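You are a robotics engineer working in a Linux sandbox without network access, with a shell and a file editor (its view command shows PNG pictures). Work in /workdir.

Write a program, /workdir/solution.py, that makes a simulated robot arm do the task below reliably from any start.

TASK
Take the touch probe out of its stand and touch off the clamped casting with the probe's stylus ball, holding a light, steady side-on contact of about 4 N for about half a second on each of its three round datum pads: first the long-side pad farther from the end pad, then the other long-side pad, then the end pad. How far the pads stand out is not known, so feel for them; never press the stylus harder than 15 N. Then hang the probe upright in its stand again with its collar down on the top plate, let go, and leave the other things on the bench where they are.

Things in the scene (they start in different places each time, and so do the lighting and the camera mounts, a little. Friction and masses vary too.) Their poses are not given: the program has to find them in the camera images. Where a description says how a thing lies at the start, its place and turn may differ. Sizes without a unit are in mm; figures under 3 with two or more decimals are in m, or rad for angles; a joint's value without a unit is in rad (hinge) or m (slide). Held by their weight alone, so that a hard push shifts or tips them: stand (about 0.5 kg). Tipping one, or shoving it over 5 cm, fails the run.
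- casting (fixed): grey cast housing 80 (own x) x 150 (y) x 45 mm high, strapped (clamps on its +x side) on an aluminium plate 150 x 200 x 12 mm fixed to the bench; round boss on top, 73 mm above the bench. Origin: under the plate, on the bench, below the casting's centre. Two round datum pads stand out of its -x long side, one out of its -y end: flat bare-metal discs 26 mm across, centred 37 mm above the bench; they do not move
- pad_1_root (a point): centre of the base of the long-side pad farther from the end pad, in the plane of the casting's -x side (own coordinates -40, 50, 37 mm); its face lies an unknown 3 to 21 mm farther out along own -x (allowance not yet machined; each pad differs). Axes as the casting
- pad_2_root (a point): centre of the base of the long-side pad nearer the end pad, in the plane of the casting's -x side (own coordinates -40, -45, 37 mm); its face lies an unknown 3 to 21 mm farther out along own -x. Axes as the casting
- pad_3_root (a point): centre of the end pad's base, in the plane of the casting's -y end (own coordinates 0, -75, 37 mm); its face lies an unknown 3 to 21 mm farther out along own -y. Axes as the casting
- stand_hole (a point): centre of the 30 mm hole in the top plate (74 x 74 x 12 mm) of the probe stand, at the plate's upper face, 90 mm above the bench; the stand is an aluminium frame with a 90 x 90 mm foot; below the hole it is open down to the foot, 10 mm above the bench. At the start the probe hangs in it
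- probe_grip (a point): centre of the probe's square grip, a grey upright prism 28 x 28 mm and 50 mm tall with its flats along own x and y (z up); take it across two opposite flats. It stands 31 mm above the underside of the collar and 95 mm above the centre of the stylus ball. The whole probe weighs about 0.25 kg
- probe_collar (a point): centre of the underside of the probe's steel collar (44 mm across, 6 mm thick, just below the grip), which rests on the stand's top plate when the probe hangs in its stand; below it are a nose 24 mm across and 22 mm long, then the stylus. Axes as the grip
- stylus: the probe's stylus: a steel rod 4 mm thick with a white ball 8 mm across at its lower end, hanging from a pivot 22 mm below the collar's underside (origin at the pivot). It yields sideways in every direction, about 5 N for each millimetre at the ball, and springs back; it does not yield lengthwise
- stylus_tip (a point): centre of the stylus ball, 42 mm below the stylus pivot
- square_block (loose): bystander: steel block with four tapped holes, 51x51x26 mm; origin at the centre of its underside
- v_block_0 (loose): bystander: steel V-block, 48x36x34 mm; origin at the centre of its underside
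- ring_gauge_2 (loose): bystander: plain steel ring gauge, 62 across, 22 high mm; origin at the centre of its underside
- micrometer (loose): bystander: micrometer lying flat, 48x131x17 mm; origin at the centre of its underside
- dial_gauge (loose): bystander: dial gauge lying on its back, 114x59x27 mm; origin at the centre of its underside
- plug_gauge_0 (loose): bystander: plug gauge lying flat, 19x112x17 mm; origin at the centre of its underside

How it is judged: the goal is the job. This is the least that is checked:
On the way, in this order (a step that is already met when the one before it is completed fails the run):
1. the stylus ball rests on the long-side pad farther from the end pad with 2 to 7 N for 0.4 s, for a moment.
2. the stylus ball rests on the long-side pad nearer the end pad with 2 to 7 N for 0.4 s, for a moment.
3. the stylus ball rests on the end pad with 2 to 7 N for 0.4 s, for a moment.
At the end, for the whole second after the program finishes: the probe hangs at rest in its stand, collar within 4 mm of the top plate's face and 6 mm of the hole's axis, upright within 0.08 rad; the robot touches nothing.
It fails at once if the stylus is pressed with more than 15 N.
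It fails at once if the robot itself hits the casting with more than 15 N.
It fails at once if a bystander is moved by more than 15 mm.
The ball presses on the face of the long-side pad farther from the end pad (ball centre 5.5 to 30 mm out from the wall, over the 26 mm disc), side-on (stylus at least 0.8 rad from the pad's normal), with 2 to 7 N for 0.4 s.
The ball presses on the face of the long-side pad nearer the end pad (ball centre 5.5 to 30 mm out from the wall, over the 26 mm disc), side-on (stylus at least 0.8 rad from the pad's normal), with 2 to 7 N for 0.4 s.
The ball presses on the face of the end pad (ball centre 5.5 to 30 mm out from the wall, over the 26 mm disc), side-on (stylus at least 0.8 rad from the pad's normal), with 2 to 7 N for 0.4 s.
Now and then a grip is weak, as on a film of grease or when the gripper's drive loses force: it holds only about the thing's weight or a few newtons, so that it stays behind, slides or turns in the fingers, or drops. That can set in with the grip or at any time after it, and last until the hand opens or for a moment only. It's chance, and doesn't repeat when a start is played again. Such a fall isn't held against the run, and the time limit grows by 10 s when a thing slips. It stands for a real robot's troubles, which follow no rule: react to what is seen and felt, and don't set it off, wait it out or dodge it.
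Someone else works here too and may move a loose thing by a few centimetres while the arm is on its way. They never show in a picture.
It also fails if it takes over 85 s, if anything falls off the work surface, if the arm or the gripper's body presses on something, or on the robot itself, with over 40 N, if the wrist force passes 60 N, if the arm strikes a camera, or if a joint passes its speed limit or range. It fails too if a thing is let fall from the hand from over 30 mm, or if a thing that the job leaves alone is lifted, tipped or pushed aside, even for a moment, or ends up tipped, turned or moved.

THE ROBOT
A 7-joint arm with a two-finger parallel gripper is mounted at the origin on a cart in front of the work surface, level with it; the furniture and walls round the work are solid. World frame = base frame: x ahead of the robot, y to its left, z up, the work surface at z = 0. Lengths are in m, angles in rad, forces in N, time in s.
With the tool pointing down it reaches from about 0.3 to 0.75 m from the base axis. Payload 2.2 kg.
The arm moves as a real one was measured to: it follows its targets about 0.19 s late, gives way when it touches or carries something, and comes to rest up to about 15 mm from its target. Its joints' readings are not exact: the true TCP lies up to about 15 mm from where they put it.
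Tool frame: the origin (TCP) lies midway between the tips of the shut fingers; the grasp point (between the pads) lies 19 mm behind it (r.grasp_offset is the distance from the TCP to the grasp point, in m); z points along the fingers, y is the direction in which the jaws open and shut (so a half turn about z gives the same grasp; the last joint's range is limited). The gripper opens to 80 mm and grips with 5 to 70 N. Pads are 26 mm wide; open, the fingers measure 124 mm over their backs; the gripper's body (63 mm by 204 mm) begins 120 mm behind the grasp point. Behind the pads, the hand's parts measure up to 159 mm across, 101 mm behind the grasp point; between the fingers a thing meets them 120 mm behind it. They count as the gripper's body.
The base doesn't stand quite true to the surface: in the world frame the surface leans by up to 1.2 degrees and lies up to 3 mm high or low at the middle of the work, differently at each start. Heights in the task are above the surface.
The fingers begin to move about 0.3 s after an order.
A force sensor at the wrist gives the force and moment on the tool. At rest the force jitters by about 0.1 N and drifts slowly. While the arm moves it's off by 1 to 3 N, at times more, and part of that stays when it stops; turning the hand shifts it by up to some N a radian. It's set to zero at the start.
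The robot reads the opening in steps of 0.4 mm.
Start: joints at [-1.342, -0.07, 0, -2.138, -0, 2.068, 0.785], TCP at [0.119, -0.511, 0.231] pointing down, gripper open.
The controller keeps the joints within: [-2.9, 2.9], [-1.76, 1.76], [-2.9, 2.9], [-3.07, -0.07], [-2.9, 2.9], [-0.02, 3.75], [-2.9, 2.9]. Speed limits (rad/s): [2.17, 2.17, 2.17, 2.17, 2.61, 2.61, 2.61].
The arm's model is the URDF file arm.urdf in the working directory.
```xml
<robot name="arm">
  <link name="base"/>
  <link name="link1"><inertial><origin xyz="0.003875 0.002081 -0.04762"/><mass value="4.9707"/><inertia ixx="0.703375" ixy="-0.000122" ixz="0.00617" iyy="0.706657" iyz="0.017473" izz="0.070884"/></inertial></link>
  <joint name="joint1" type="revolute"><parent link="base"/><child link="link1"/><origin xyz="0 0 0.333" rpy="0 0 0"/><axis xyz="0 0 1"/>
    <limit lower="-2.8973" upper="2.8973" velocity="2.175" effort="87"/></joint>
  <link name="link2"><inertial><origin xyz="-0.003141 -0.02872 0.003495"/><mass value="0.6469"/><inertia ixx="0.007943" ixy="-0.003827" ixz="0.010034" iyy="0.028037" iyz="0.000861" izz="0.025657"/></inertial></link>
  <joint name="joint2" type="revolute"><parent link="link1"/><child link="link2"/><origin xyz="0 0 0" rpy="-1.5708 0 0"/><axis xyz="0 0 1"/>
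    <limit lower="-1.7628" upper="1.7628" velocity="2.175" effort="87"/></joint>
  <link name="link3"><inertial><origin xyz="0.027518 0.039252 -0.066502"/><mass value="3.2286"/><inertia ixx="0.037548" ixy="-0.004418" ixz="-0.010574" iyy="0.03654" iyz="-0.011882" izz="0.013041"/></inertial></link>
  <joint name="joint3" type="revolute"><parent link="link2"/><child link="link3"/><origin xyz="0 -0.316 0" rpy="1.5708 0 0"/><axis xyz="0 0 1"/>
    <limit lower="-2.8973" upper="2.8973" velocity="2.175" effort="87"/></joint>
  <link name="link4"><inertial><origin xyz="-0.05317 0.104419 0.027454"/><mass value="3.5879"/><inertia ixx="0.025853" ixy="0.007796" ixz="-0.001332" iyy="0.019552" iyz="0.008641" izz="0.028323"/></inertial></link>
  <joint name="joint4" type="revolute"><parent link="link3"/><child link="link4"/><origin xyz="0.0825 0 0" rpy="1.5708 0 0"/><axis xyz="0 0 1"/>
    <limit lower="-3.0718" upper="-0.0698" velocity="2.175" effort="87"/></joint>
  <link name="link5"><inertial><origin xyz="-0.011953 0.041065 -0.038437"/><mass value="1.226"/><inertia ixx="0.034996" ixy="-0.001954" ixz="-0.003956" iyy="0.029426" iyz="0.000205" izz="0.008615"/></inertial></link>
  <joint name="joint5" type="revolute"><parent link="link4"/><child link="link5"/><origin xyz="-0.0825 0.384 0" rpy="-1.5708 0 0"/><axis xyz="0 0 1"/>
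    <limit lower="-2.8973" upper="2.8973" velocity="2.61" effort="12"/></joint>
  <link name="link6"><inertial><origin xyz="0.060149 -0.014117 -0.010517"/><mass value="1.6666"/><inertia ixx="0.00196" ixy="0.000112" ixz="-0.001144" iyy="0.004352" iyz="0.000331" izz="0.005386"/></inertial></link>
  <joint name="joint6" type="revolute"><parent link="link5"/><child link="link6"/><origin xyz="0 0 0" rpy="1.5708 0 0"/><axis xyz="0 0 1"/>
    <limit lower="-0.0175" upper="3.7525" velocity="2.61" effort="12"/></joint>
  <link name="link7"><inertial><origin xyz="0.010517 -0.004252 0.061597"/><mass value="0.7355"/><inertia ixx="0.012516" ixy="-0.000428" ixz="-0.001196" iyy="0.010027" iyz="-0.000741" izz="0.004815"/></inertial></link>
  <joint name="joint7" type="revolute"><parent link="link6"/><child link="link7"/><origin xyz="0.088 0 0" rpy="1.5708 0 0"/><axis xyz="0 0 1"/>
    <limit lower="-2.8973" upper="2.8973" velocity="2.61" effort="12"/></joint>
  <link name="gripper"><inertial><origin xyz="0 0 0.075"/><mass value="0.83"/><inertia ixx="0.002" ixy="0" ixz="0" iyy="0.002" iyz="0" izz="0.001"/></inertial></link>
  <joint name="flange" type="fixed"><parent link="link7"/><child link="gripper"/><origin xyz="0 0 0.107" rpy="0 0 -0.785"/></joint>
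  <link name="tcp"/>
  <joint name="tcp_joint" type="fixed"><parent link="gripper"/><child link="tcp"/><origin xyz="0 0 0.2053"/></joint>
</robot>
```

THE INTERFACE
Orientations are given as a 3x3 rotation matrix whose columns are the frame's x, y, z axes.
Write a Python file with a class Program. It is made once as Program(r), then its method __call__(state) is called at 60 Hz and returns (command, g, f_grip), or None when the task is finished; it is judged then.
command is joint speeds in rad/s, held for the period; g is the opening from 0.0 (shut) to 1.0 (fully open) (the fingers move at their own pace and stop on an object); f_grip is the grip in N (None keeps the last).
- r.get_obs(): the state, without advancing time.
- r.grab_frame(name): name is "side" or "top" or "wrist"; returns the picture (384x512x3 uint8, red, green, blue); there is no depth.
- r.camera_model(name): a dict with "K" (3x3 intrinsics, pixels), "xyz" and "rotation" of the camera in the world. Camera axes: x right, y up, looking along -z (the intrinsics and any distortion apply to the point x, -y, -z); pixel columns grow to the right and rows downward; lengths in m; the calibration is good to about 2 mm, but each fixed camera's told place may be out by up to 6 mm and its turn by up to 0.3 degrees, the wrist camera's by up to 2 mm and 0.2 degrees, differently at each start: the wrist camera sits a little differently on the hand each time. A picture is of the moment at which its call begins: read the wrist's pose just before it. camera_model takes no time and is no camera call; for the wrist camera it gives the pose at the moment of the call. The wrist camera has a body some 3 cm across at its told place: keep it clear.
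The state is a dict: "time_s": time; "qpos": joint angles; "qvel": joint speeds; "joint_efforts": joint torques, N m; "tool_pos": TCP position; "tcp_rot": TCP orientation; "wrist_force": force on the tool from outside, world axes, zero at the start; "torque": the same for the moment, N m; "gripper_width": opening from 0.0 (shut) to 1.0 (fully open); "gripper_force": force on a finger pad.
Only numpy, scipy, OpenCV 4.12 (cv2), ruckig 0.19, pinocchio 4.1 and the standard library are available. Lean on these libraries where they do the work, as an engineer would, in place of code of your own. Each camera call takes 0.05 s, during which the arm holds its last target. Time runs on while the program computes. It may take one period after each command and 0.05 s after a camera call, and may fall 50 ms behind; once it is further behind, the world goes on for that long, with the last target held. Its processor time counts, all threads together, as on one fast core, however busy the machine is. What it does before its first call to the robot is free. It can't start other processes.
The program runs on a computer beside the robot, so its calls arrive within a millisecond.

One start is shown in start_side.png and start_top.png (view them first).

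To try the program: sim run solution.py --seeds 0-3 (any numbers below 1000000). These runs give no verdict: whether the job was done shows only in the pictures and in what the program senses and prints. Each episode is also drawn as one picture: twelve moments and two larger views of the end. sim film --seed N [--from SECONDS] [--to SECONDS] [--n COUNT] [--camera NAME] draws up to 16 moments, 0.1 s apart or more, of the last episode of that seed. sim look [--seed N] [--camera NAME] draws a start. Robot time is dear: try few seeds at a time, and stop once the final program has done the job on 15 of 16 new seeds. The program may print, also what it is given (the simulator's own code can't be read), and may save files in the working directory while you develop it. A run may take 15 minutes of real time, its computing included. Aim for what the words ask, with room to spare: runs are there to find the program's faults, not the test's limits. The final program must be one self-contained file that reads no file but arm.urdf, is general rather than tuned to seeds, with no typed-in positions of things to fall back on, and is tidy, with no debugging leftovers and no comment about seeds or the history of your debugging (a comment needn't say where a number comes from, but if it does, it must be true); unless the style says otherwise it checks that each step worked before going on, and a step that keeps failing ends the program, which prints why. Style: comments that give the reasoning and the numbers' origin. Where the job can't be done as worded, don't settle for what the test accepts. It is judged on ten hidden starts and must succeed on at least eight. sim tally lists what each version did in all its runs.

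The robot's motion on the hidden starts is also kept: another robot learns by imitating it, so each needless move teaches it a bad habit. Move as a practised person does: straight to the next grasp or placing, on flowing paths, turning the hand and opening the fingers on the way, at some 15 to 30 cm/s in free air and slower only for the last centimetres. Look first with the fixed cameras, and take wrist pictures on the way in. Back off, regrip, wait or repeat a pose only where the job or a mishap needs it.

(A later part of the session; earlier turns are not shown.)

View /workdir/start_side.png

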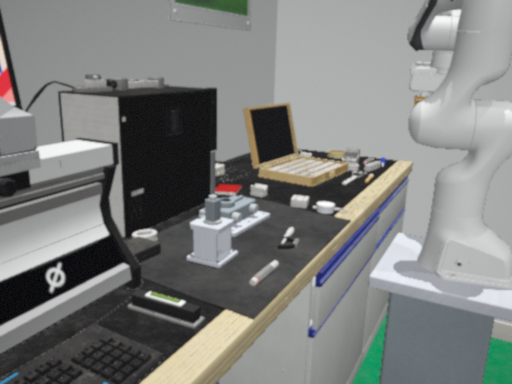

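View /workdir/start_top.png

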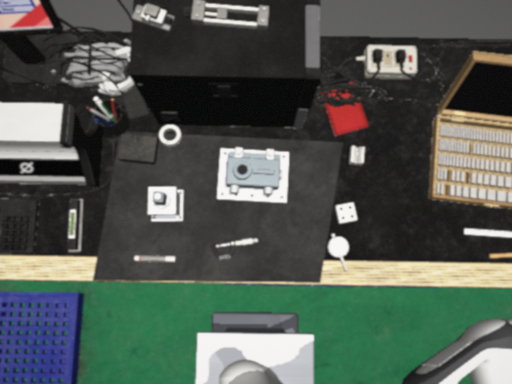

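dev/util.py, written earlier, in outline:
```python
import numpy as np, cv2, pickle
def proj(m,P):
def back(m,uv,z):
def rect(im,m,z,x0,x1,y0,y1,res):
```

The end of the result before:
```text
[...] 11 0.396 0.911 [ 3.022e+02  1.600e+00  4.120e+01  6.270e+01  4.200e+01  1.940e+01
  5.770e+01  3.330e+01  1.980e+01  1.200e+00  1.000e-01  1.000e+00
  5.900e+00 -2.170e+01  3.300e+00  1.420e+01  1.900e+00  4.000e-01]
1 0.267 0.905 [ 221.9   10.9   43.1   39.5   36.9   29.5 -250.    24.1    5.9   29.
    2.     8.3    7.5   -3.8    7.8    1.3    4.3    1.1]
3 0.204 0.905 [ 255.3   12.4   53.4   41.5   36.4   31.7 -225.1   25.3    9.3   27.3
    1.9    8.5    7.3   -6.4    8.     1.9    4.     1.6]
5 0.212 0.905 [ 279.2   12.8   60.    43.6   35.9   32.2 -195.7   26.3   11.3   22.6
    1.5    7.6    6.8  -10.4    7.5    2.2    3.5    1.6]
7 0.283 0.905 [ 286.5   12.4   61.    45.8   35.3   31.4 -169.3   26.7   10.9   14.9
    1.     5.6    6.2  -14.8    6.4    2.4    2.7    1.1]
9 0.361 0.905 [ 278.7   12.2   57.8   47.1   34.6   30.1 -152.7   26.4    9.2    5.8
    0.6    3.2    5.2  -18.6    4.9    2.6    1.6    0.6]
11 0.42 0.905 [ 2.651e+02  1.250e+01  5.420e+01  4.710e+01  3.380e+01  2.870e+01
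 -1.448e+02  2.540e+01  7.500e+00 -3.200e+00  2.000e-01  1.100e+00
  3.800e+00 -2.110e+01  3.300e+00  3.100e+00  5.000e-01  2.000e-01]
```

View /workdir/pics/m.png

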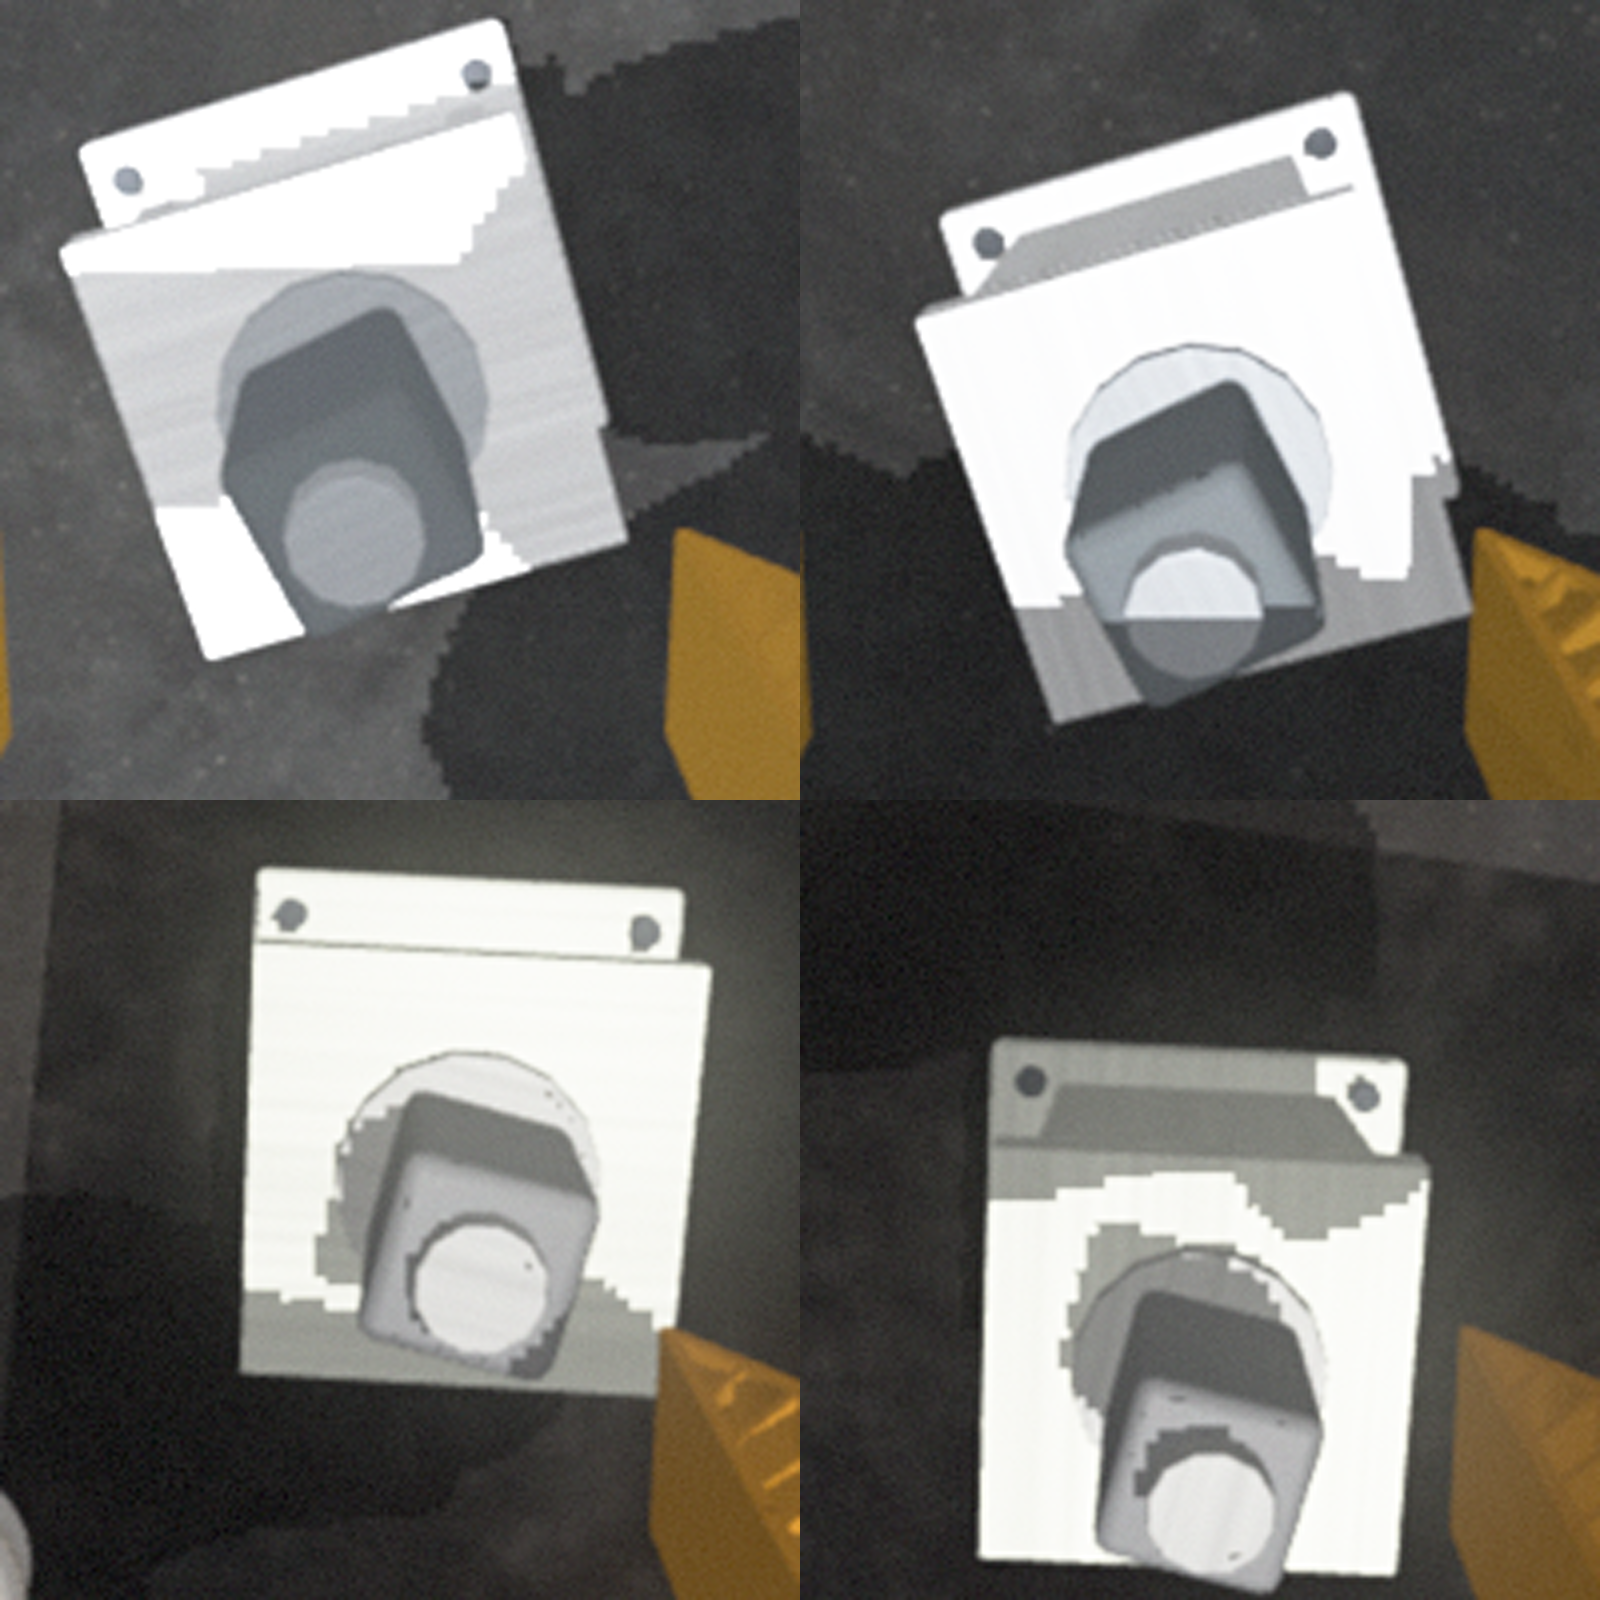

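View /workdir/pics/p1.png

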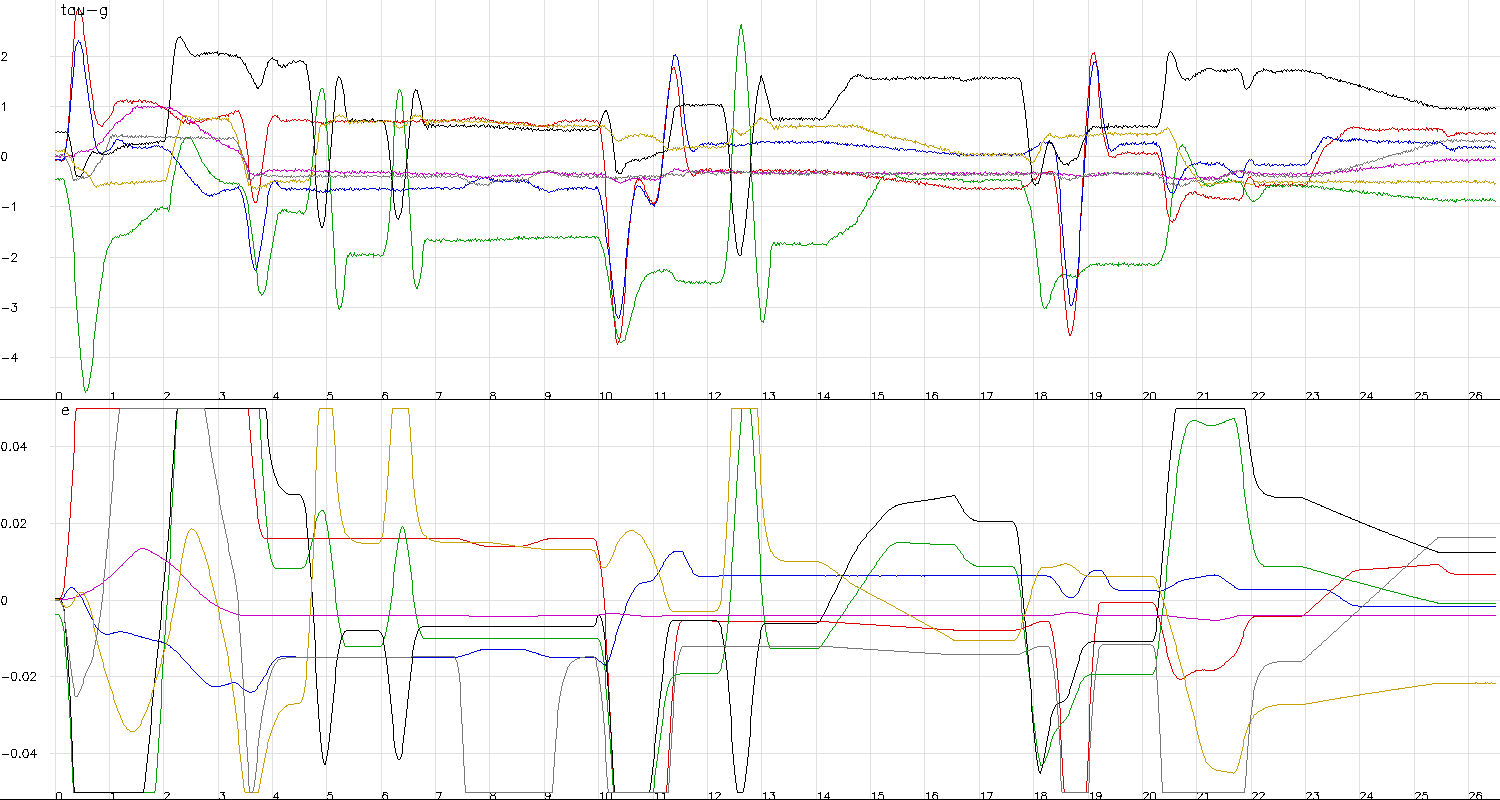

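```bash
cd /workdir; cat > dev/armsim.py <<'E'
import numpy as np, pinocchio as pin
M=pin.buildModelFromUrdf('/workdir/arm.urdf'); D=M.createData(); fid=M.getFrameId('tcp')
P0=np.r_[400,15,37,2, 40,30,50,25,35,25,10, 4,6,5,5,3,2,1, .6,.7,.6,.7,.35,.5,.3, .1, 4., 2.]
class Sim:
    def __init__(s,q,P=P0): s.q=q.copy(); s.v=np.zeros(7); s.P=P; s.h=[q.copy()]*12; s.f=np.zeros(7); s.ext=lambda p:np.zeros(3); s.F=np.zeros(3)
    def step(s,qt,n=2):
        P=s.P; s.h=[qt.copy()]+s.h[:-1]; d=P[26]; i=int(d); u=s.h[i]*(1-d+i)+s.h[i+1]*(d-i); h=1/60/n
        for _ in range(n):
            J=pin.computeFrameJacobian(M,D,s.q,fid,pin.LOCAL_WORLD_ALIGNED); pin.framesForwardKinematics(M,D,s.q); s.p=D.oMf[fid].translation.copy(); s.R=D.oMf[fid].rotation.copy()
            Jf=J.copy(); Jf[:3]+=np.cross(J[3:].T,-.2053*s.R[:,2]*s.flange).T
            A,B=Jf[:3].T@Jf[:3],J[3:].T@J[3:]
            K=P[0]*A+P[1]*B+np.diag(P[4:11]); Dm=P[2]*A+P[3]*B+np.diag(P[11:18])
            H=pin.crba(M,D,s.q); H=np.triu(H)+np.triu(H,1).T+P[25]*np.eye(7)+h*Dm
            s.F=s.ext(s.p)
            tau=K@(u-s.q)-Dm@s.v+J[:3].T@(s.F-[0,0,P[27]])-pin.nonLinearEffects(M,D,s.q,s.v)+pin.computeGeneralizedGravity(M,D,s.q)
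            W=np.linalg.inv(H)*h; v=s.v+W@(tau+s.f)
            for it in range(3):
                for j in range(7):
                    f=min(max(s.f[j]-v[j]/W[j,j],-P[18+j]),P[18+j]); v+=W[:,j]*(f-s.f[j]); s.f[j]=f
            s.v=v; s.q=s.q+h*v
    flange=1
E
cat > dev/fit.py <<'E'
import sys,glob; sys.path.insert(0,'/workdir/dev')
from util import *; from armsim import *
from scipy.optimize import least_squares
from multiprocessing import Pool
L=[]
for f in sorted(glob.glob('/workdir/data/ex_*')):
    log,_=pickle.load(open(f,'rb')); A=lambda k:np.array([l[k] for l in log]); t=A('time_s'); T=np.arange(0,t[-1],1/60); i=np.searchsorted(t,T+1e-3)-1
    L.append((T,A('qt')[i],np.stack([np.interp(T,t,c) for c in A('qpos').T],1)))
def res(P,k=0):
    T,qt,q=L[k]; s=Sim(q[0],P); o=[]
    for u in qt: o.append(s.q); s.step(u,1)
    return (np.array(o)-q)
def r(x): return res(P0*np.exp(x)).ravel()
if __name__=='__main__':
  for fl in (0,1): Sim.flange=fl; print(fl,res(P0).std(0)*1e3)
  x=np.zeros(len(P0))
  with Pool(4) as p:
    for it in range(7):
        R=p.map(r,[x]+[x+.03*e for e in np.eye(len(x))]); J=(np.array(R[1:])-R[0]).T/.03
        lam=.003; x=x-np.linalg.solve(J.T@J+lam*np.eye(len(x))*2,J.T@R[0]+lam*x); print(R[0].std()*1e3)
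  P=P0*np.exp(x); print(P.round(2).tolist()); np.save('/workdir/dev/P.npy',P)
  for k in (0,1): print(res(P,k).std(0)*1e3)
E
OMP_NUM_THREADS=1 python3 dev/fit.py
```

```text
0 [11.0739241   5.93696066  5.916655    6.4052483   6.06513953  7.29435342
 10.63158461]
1 [10.81867573  9.46073265  4.94733231  9.21396658  2.54717668  5.25867193
 11.5769485 ]
8.836450565144778
2.2697709544910567
1.7423843957072938
1.714546858167048
1.7096944563866765
1.7074622580386953
1.7069929241149586
[342.71, 14.15, 39.2, 2.2, 20.56, 23.36, 31.82, 27.96, 53.31, 18.06, 10.36, 3.01, 5.86, 4.75, 6.46, 3.17, 1.8, 1.39, 0.53, 0.87, 0.43, 0.82, 0.5, 0.46, 0.4, 0.06, 4.02, 2.53]
[0.97667609 1.8437313  1.17359787 1.22842092 2.1844421  0.78946232
 0.66134271]
[1.80736635 1.11025373 1.83621758 0.99648485 0.00286802 0.7934089
 0.55199775]
```

```bash
cd /workdir; cat > dev/part_arm.py <<'E'
# ---------------------------------------------------------------------------
# Moving
# ---------------------------------------------------------------------------
# The arm acts like springs and dampers between target and joints, with dry
# friction in every joint. The figures are a least-squares fit of that model to
# logged free moves.
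K_FLANGE = np.array([340.0] * 3 + [14.0] * 3)                    # N/m, N m/rad
K_JOINT = np.array([21.0, 23.0, 32.0, 28.0, 40.0, 18.0, 10.0])   # N m/rad
D_FLANGE = np.array([39.0] * 3 + [2.2] * 3)
D_JOINT = np.array([3.0, 5.9, 4.8, 6.5, 3.2, 1.8, 1.4])
FRICTION = np.array([0.53, 0.87, 0.43, 0.82, 0.5, 0.46, 0.4])    # N m
DEAD_TICKS = 4                    # periods before a target begins to act
FLANGE_TO_TCP = 0.2053            # arm.urdf
FAST = 0.28                       # m/s in free air
TURN = 1.5                        # rad/s of the hand, 57 % of the wrist's limit
LAG=0.08; LAM=4.; V0=0.012; FF=0.8; KI=1.5; LEAD=1

def hand_rotation(pose):
    """Tool axes for a pose (x, y, z, yaw, pitch): fingers down at pitch 0, pitched about the jaws' axis."""
    return rot_z(pose[3]) @ np.diag([1.0, -1.0, -1.0]) @ pin.rpy.rpyToMatrix(0.0, pose[4], 0.0)


class Stroke:
    """One straight, jerk-limited displacement. Strokes add up, so overlapping
    two rounds the corner between them and a correction needs no stop."""

    def __init__(self, delta, speed, turn):
        self.delta, self.time = delta, 0.0
        length = max(np.linalg.norm(delta[:3]), 1e-4)
        angle = max(np.abs(delta[3:]).max(), 1e-4)
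        plan = ruckig.InputParameter(1)
        plan.target_position = [1.0]
        plan.max_velocity = [min(speed / length, turn / angle)]
        plan.max_acceleration = [min(0.8 / length, 4.0 / angle)]
        plan.max_jerk = [min(4.0 / length, 20.0 / angle, 2000.0)]
        self.profile = ruckig.Trajectory(1)
        ruckig.Ruckig(1).calculate(plan, self.profile)

    def time_left(self):
        return self.profile.duration - self.time

    def rest(self):
        return self.delta * (1.0 - self.profile.at_time(min(self.time, self.profile.duration))[0][0])


class Arm:
    """Turns strokes into joint speeds, and works off the arm's sag and stiction."""

    def __init__(self):
        self.model = pin.buildModelFromUrdf("arm.urdf")
        self.data = self.model.createData()
        self.tcp = self.model.getFrameId("tcp")
        self.strokes = []
        self.rate = 1.0               # of the strokes' clock; run down to brake
        self.correcting = True        # off in contact, where the path error is not the arm's fault
        self.load = np.zeros(3)       # force the hand is to exert ...
        self.load_reach = 0.0         # ... this far beyond the TCP
        self.stiction = np.zeros(7)
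        self.trim = np.zeros(7)

    def start(self, state):
        rot = state["tcp_rot"]
        self.goal = np.r_[state["tool_pos"], np.arctan2(rot[1, 0], rot[0, 0]), 0.0]
        self.q_ref = state["qpos"].copy()
        self.q_target = self.q_ref.copy()
        self.q_smooth = self.q_ref.copy()
        self.history = deque([self.q_ref] * DEAD_TICKS, DEAD_TICKS)
        self.last_time = state["time_s"]

    def move(self, goal, speed=FAST, turn=TURN):
        goal = np.array(goal, float)
        self.strokes.append(Stroke(goal - self.goal, speed, turn))
        self.goal = goal

    def reference(self):
        return self.goal - sum(s.rest() for s in self.strokes)

    def time_left(self):
        return max([s.time_left() for s in self.strokes], default=0.0)

    def cancel(self):
        self.goal, self.strokes, self.rate = self.reference(), [], 1.0

    def jacobian(self, q):
        return pin.computeFrameJacobian(self.model, self.data, q, self.tcp, pin.LOCAL_WORLD_ALIGNED)

    def solve(self, pose, q):
        """Newton steps from the last solution; the spare joint keeps the elbow up (joint 3 near 0)."""
        for _ in range(2):
            jac = self.jacobian(q)
            now = pin.updateFramePlacement(self.model, self.data, self.tcp)
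            error = np.r_[pose[:3] - now.translation, pin.log3(hand_rotation(pose) @ now.rotation.T)]
            spare = -0.02 * q * (np.arange(7) == 2)
            q = q + spare + jac.T @ np.linalg.solve(jac @ jac.T + 1e-5 * np.eye(6), error - jac @ spare)
        return np.clip(q, self.model.lowerPositionLimit + 0.06, self.model.upperPositionLimit - 0.06)

    def command(self, state):
        # A camera call holds the target for some periods; the arm catches up meanwhile.
        for _ in range(min(round((state["time_s"] - self.last_time) / DT) - 1, DEAD_TICKS)):
            self.history.append(self.q_smooth)
        self.last_time = state["time_s"]
        for stroke in self.strokes:
            stroke.time += DT * self.rate
        self.strokes = [s for s in self.strokes if s.time_left() > 0.0]
        pose = self.reference()
        self.q_ref = self.solve(pose, self.q_ref)
        speed = (self.q_ref - self.q_smooth) / LAG
        self.q_smooth = self.q_smooth + speed * DT
        error = self.history[0] - state["qpos"]
        self.history.append(self.q_smooth)

        jac, axis = self.jacobian(self.q_ref), hand_rotation(pose)[:, 2]
        flange = jac.copy()
        flange[:3] += pin.skew(FLANGE_TO_TCP * axis) @ jac[3:]
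        stiffness = flange.T @ (K_FLANGE[:, None] * flange) + np.diag(K_JOINT)
        damping = flange.T @ (D_FLANGE[:, None] * flange) + np.diag(D_JOINT)
        if self.correcting:
            wanted = FF * FRICTION * np.tanh((speed + LAM * error) / V0)
            self.stiction += 0.25 * (wanted - self.stiction)
            self.trim += KI * DT * stiffness @ np.clip(error, -0.004, 0.004)
            self.trim = np.clip(self.trim, -3 * FRICTION, 3 * FRICTION)
        wrench = np.r_[self.load, np.cross(self.load_reach * axis, self.load)]
        torque = self.stiction + self.trim + jac.T @ wrench + damping @ speed
        target = self.q_smooth + np.linalg.solve(stiffness, torque)
        command = np.clip((target - self.q_target) / DT, -1.9, 1.9)
        self.q_target = self.q_target + command * DT
        return command
E
cat > dev/tune.py <<'E'
import sys; sys.path.insert(0,'/workdir/dev')
from util import *; import armsim, ruckig, pinocchio as pin, itertools
from collections import deque
from multiprocessing import Pool
DT=1/60
def rot_z(a): return pin.rpy.rpyToMatrix(0.,0.,float(a))
exec(open('/workdir/dev/part_arm.py').read())
PF=np.load('/workdir/dev/P.npy')
def run(kw,fs=1,pl=None):
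    globals().update(kw); P=PF.copy(); P[18:25]*=fs
    s=armsim.Sim(np.array([-1.342,-.0663,0,-2.138,0,2.068,.785]),P); s.step(s.q); a=Arm(); t=0
    st=lambda:dict(time_s=t,qpos=s.q,tool_pos=s.p,tcp_rot=s.R)
    a.start(st()); L=[]; E=[]
    def go(left,wait=0):
        nonlocal t
        while a.time_left()>left or wait>0:
            if a.time_left()<=0: wait-=DT
            c=a.command(st()); s.step(a.q_target); t+=DT
            L.append((t,s.p.copy(),a.reference(),c,pin.log3(s.R@hand_rotation(a.reference()).T),s.v))
    def mark(): E.append(np.linalg.norm(s.p-a.goal[:3])*1e3)
    a.move([.49,.29,.19,1.7,0]); go(.4); a.move([.495,.285,.105,1.7,0],.12); go(0,.3); mark(); go(0,.5); mark()
    a.move([.495,.285,.2,1.7,0],.2); go(.3); a.move([.52,.05,.2,1.5,0]); go(.4); a.move([.52,.05,.117,1.5,0],.15); go(0,.3); mark()
    a.move([.545,.045,.117,1.5,0],.012); go(0,.2); mark()
    a.move([.52,.05,.117,1.5,0],.1); go(.25); a.move([.51,-.045,.117,1.5,0]); go(0,.3); mark()
    a.move([.51,-.12,.117,2.,0]); go(.3); a.move([.6,-.12,.117,3.,0]); go(0,.3);mark(); a.move([.6,-.095,.117,3.,0],.012); go(0,.2); mark(); go(0,2); mark()
    T,p,r,c,o,v=[np.array(x) for x in zip(*L)]; e=(p[9:]-r[:-9,:3])*1e3
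    if pl: plot([('ref',r[9:,:3]),('err',e),('rot',o[9:].clip(-.02,.02)),('cmd',c[9:]),('v',v[9:].clip(-.05,.05))],T[9:],pl)
    return np.round(E,1),np.abs(e).max().round(1),np.abs(np.diff(c,axis=0)).mean().round(4)
def f(kw): return kw,[run(kw,fs) for fs in (.75,1,1.3)]
if __name__=='__main__':
    K=[dict(LAM=l,V0=v,FF=ff,KI=k) for l,v in((2,.012),(4,.02),(4,.012),(8,.015)) for ff in (.6,.85) for k in (1,2.5)]
    for kw,r in Pool(4).map(f,K): print(kw,[(x[0].mean().round(2).item(),x[0].max().item()) for x in r],r[1][1:])
    print(run(dict(LAM=4,V0=.02,FF=.85,KI=1.5),1,'/workdir/pics/p0.png'))
E
OMP_NUM_THREADS=1 python3 dev/tune.py
```

View /workdir/pics/p0.png

```text
{'LAM': 2, 'V0': 0.012, 'FF': 0.6, 'KI': 1} [(2.69, 5.8), (3.15, 6.0), (3.97, 5.6)] (np.float64(10.4), np.float64(0.0065))
{'LAM': 2, 'V0': 0.012, 'FF': 0.6, 'KI': 2.5} [(2.31, 4.6), (2.68, 4.9), (2.99, 4.9)] (np.float64(12.2), np.float64(0.0065))
{'LAM': 2, 'V0': 0.012, 'FF': 0.85, 'KI': 1} [(2.16, 5.3), (2.8, 5.9), (3.48, 6.0)] (np.float64(11.1), np.float64(0.0073))
{'LAM': 2, 'V0': 0.012, 'FF': 0.85, 'KI': 2.5} [(1.94, 3.9), (2.45, 4.9), (2.75, 5.0)] (np.float64(13.4), np.float64(0.0075))
{'LAM': 4, 'V0': 0.02, 'FF': 0.6, 'KI': 1} [(2.5, 5.5), (3.0, 5.7), (3.88, 5.4)] (np.float64(10.5), np.float64(0.0064))
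{'LAM': 4, 'V0': 0.02, 'FF': 0.6, 'KI': 2.5} [(2.1, 4.2), (2.54, 4.6), (2.92, 4.5)] (np.float64(12.0), np.float64(0.0064))
{'LAM': 4, 'V0': 0.02, 'FF': 0.85, 'KI': 1} [(1.9, 4.8), (2.55, 5.5), (3.31, 5.7)] (np.float64(11.0), np.float64(0.0072))
{'LAM': 4, 'V0': 0.02, 'FF': 0.85, 'KI': 2.5} [(1.66, 3.4), (2.21, 4.3), (2.61, 4.6)] (np.float64(13.2), np.float64(0.0074))
{'LAM': 4, 'V0': 0.012, 'FF': 0.6, 'KI': 1} [(2.44, 5.5), (2.91, 5.7), (3.82, 5.4)] (np.float64(10.6), np.float64(0.0068))
{'LAM': 4, 'V0': 0.012, 'FF': 0.6, 'KI': 2.5} [(1.98, 4.1), (2.51, 4.6), (2.88, 4.6)] (np.float64(12.4), np.float64(0.0069))
{'LAM': 4, 'V0': 0.012, 'FF': 0.85, 'KI': 1} [(1.8, 4.8), (2.48, 5.5), (3.1, 5.7)] (np.float64(11.1), np.float64(0.0078))
{'LAM': 4, 'V0': 0.012, 'FF': 0.85, 'KI': 2.5} [(1.56, 3.4), (2.04, 4.2), (2.62, 4.6)] (np.float64(13.2), np.float64(0.008))
{'LAM': 8, 'V0': 0.015, 'FF': 0.6, 'KI': 1} [(2.15, 5.2), (2.8, 5.5), (3.74, 5.3)] (np.float64(10.6), np.float64(0.0071))
{'LAM': 8, 'V0': 0.015, 'FF': 0.6, 'KI': 2.5} [(1.72, 3.7), (2.45, 4.4), (2.88, 5.4)] (np.float64(12.5), np.float64(0.0073))
{'LAM': 8, 'V0': 0.015, 'FF': 0.85, 'KI': 1} [(1.49, 4.4), (2.14, 5.2), (2.91, 5.5)] (np.float64(10.8), np.float64(0.0084))
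{'LAM': 8, 'V0': 0.015, 'FF': 0.85, 'KI': 2.5} [(1.29, 2.8), (1.76, 3.9), (2.6, 4.5)] (np.float64(12.9), np.float64(0.0088))
(array([4.7, 2.6, 3.4, 0.5, 2.9, 3.9, 0.7, 0.1]), np.float64(11.8), np.float64(0.0073))
```

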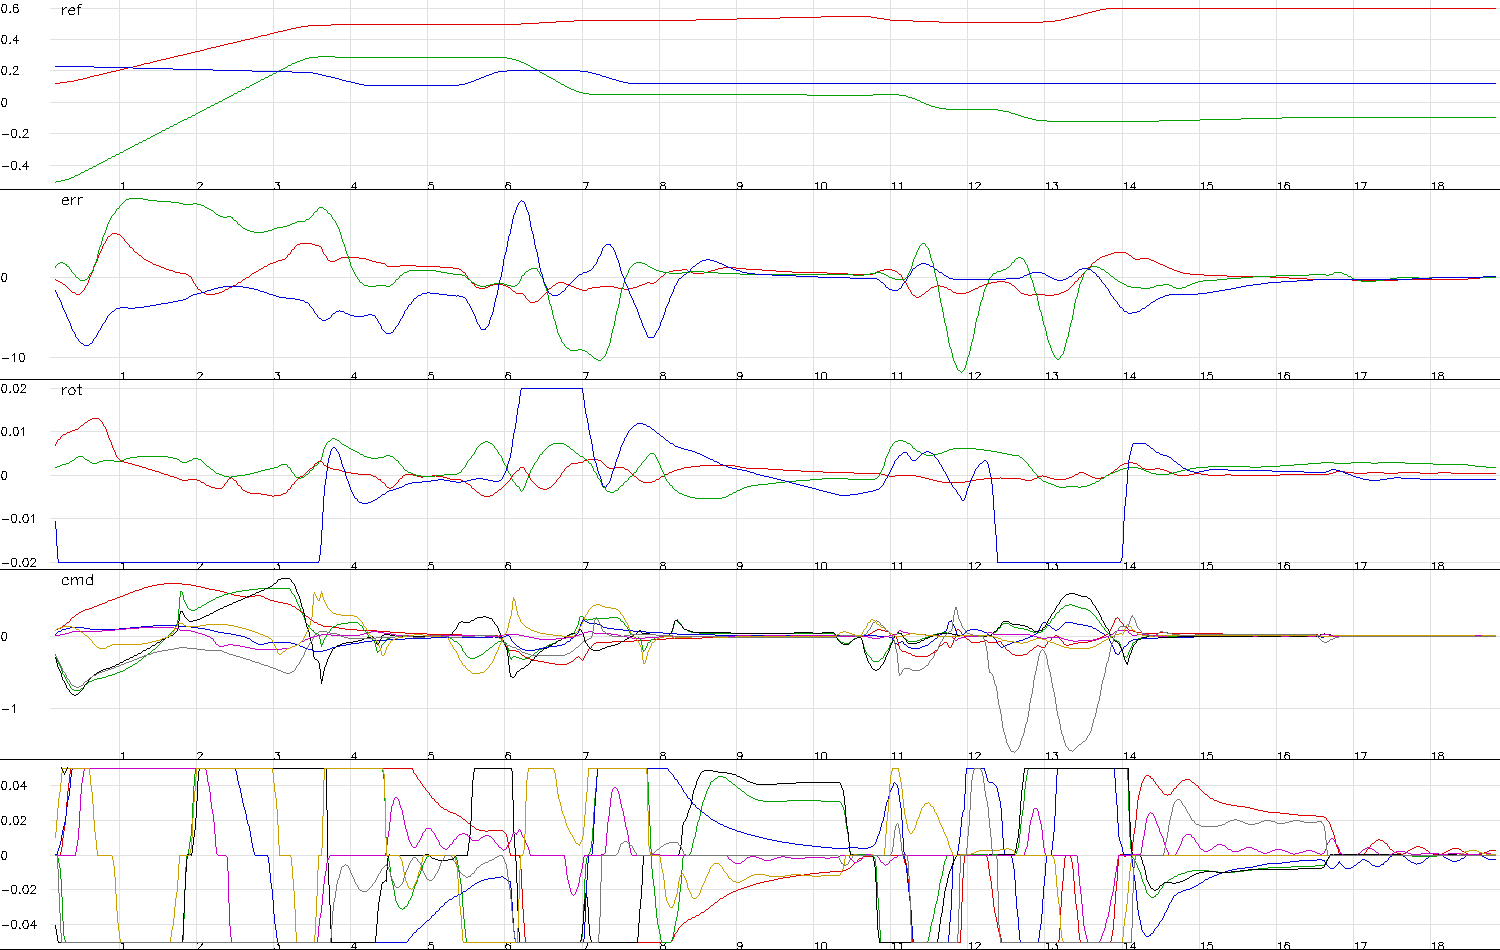

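```bash
cd /workdir; python3 - <<'E'
s=open('dev/part_arm.py').read()
s=s.replace('''the spare joint keeps the elbow up (joint 3 near 0)."""''','''joint 3 is spare and stays put, which keeps the elbow up."""''')
s=s.replace('''            spare = -0.02 * q * (np.arange(7) == 2)
            q = q + spare + jac.T @ np.linalg.solve(jac @ jac.T + 1e-5 * np.eye(6), error - jac @ spare)
''','''            jac[:, 2] *= 0.0
            q = q + jac.T @ np.linalg.solve(jac @ jac.T + 1e-5 * np.eye(6), error)
''')
s=s.replace('''        speed = (self.q_ref - self.q_smooth) / LAG
        self.q_smooth = self.q_smooth + speed * DT
''','''        accel = OM ** 2 * (self.q_ref - self.q_smooth) - 2 * OM * self.speed
        self.speed = speed = self.speed + accel * DT
        self.q_smooth = self.q_smooth + speed * DT
''')
s=s.replace("self.trim = np.zeros(7)","self.trim = np.zeros(7)\n        self.speed = np.zeros(7)")
s=s.replace("wrench = np.r_[self.load,","wrench = np.r_[self.load + [0.0, 0.0, SAG],")
s=s.replace("+ damping @ speed","+ damping @ speed + MF*inertia @ accel")
s=s.replace("        if self.correcting:","        inertia = pin.crba(self.model, self.data, self.q_ref) + 0.06 * np.eye(7)\n        if self.correcting:")
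s=s.replace("LAG=0.08;","OM=20.; SAG=2.5; MF=1; DT2=4;").replace("self.history[0] -","self.history[-DT2] -").replace("* DEAD_TICKS, DEAD_TICKS)","* 8, 8)")
open('dev/part_arm.py','w').write(s)
s=open('dev/tune.py').read()
s=s.replace("K=[dict(LAM=l,V0=v,FF=ff,KI=k) for l,v in((2,.012),(4,.02),(4,.012),(8,.015)) for ff in (.6,.85) for k in (1,2.5)]","K=[dict(LAM=l,V0=v,FF=.85,KI=k,DT2=d,MF=m) for l,v in((4,.015),(8,.02)) for d in (4,5) for k in (1,2.5) for m in (.7,1)]").replace("dict(LAM=4,V0=.02,FF=.85,KI=1.5)","dict(LAM=6,V0=.02,FF=.85,KI=2,DT2=4,MF=1)")
open('dev/tune.py','w').write(s)
E
OMP_NUM_THREADS=1 python3 dev/tune.py
```

View /workdir/pics/p0.png

```text
{'LAM': 4, 'V0': 0.015, 'FF': 0.85, 'KI': 1, 'DT2': 4, 'MF': 0.7} [(0.9, 1.6), (1.15, 2.0), (2.01, 3.4)] (np.float64(4.5), np.float64(0.0069))
{'LAM': 4, 'V0': 0.015, 'FF': 0.85, 'KI': 1, 'DT2': 4, 'MF': 1} [(0.62, 1.0), (0.66, 1.3), (2.12, 3.9)] (np.float64(3.4), np.float64(0.0069))
{'LAM': 4, 'V0': 0.015, 'FF': 0.85, 'KI': 2.5, 'DT2': 4, 'MF': 0.7} [(0.8, 2.0), (1.01, 1.9), (1.31, 3.1)] (np.float64(6.5), np.float64(0.0071))
{'LAM': 4, 'V0': 0.015, 'FF': 0.85, 'KI': 2.5, 'DT2': 4, 'MF': 1} [(0.56, 1.2), (0.49, 1.0), (1.33, 2.5)] (np.float64(4.0), np.float64(0.0071))
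{'LAM': 4, 'V0': 0.015, 'FF': 0.85, 'KI': 1, 'DT2': 5, 'MF': 0.7} [(0.79, 1.4), (0.97, 1.5), (1.63, 3.3)] (np.float64(3.8), np.float64(0.0068))
{'LAM': 4, 'V0': 0.015, 'FF': 0.85, 'KI': 1, 'DT2': 5, 'MF': 1} [(0.59, 1.5), (0.85, 1.5), (1.99, 3.5)] (np.float64(3.4), np.float64(0.0067))
{'LAM': 4, 'V0': 0.015, 'FF': 0.85, 'KI': 2.5, 'DT2': 5, 'MF': 0.7} [(0.94, 2.1), (1.2, 2.6), (1.05, 2.3)] (np.float64(3.6), np.float64(0.0069))
{'LAM': 4, 'V0': 0.015, 'FF': 0.85, 'KI': 2.5, 'DT2': 5, 'MF': 1} [(1.08, 2.4), (0.95, 1.6), (1.46, 2.6)] (np.float64(3.8), np.float64(0.0068))
{'LAM': 8, 'V0': 0.02, 'FF': 0.85, 'KI': 1, 'DT2': 4, 'MF': 0.7} [(0.57, 1.0), (1.01, 1.7), (1.81, 3.2)] (np.float64(4.4), np.float64(0.0071))
{'LAM': 8, 'V0': 0.02, 'FF': 0.85, 'KI': 1, 'DT2': 4, 'MF': 1} [(0.59, 1.0), (0.62, 1.2), (2.02, 3.7)] (np.float64(3.5), np.float64(0.0071))
{'LAM': 8, 'V0': 0.02, 'FF': 0.85, 'KI': 2.5, 'DT2': 4, 'MF': 0.7} [(0.55, 1.3), (0.82, 1.7), (1.21, 2.5)] (np.float64(6.6), np.float64(0.0075))
{'LAM': 8, 'V0': 0.02, 'FF': 0.85, 'KI': 2.5, 'DT2': 4, 'MF': 1} [(0.48, 0.9), (0.4, 0.8), (1.31, 2.4)] (np.float64(4.1), np.float64(0.0073))
{'LAM': 8, 'V0': 0.02, 'FF': 0.85, 'KI': 1, 'DT2': 5, 'MF': 0.7} [(0.44, 0.8), (0.78, 1.3), (1.46, 3.1)] (np.float64(3.8), np.float64(0.007))
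{'LAM': 8, 'V0': 0.02, 'FF': 0.85, 'KI': 1, 'DT2': 5, 'MF': 1} [(0.62, 1.3), (0.75, 1.3), (1.79, 3.1)] (np.float64(3.4), np.float64(0.0068))
{'LAM': 8, 'V0': 0.02, 'FF': 0.85, 'KI': 2.5, 'DT2': 5, 'MF': 0.7} [(0.81, 1.7), (0.98, 1.6), (0.84, 2.0)] (np.float64(4.0), np.float64(0.0071))
{'LAM': 8, 'V0': 0.02, 'FF': 0.85, 'KI': 2.5, 'DT2': 5, 'MF': 1} [(0.88, 2.0), (0.86, 1.5), (1.34, 2.3)] (np.float64(3.8), np.float64(0.0069))
(array([0.5, 0.5, 0.6, 0.2, 0.9, 0.9, 0.4, 0.1]), np.float64(4.0), np.float64(0.007))
```

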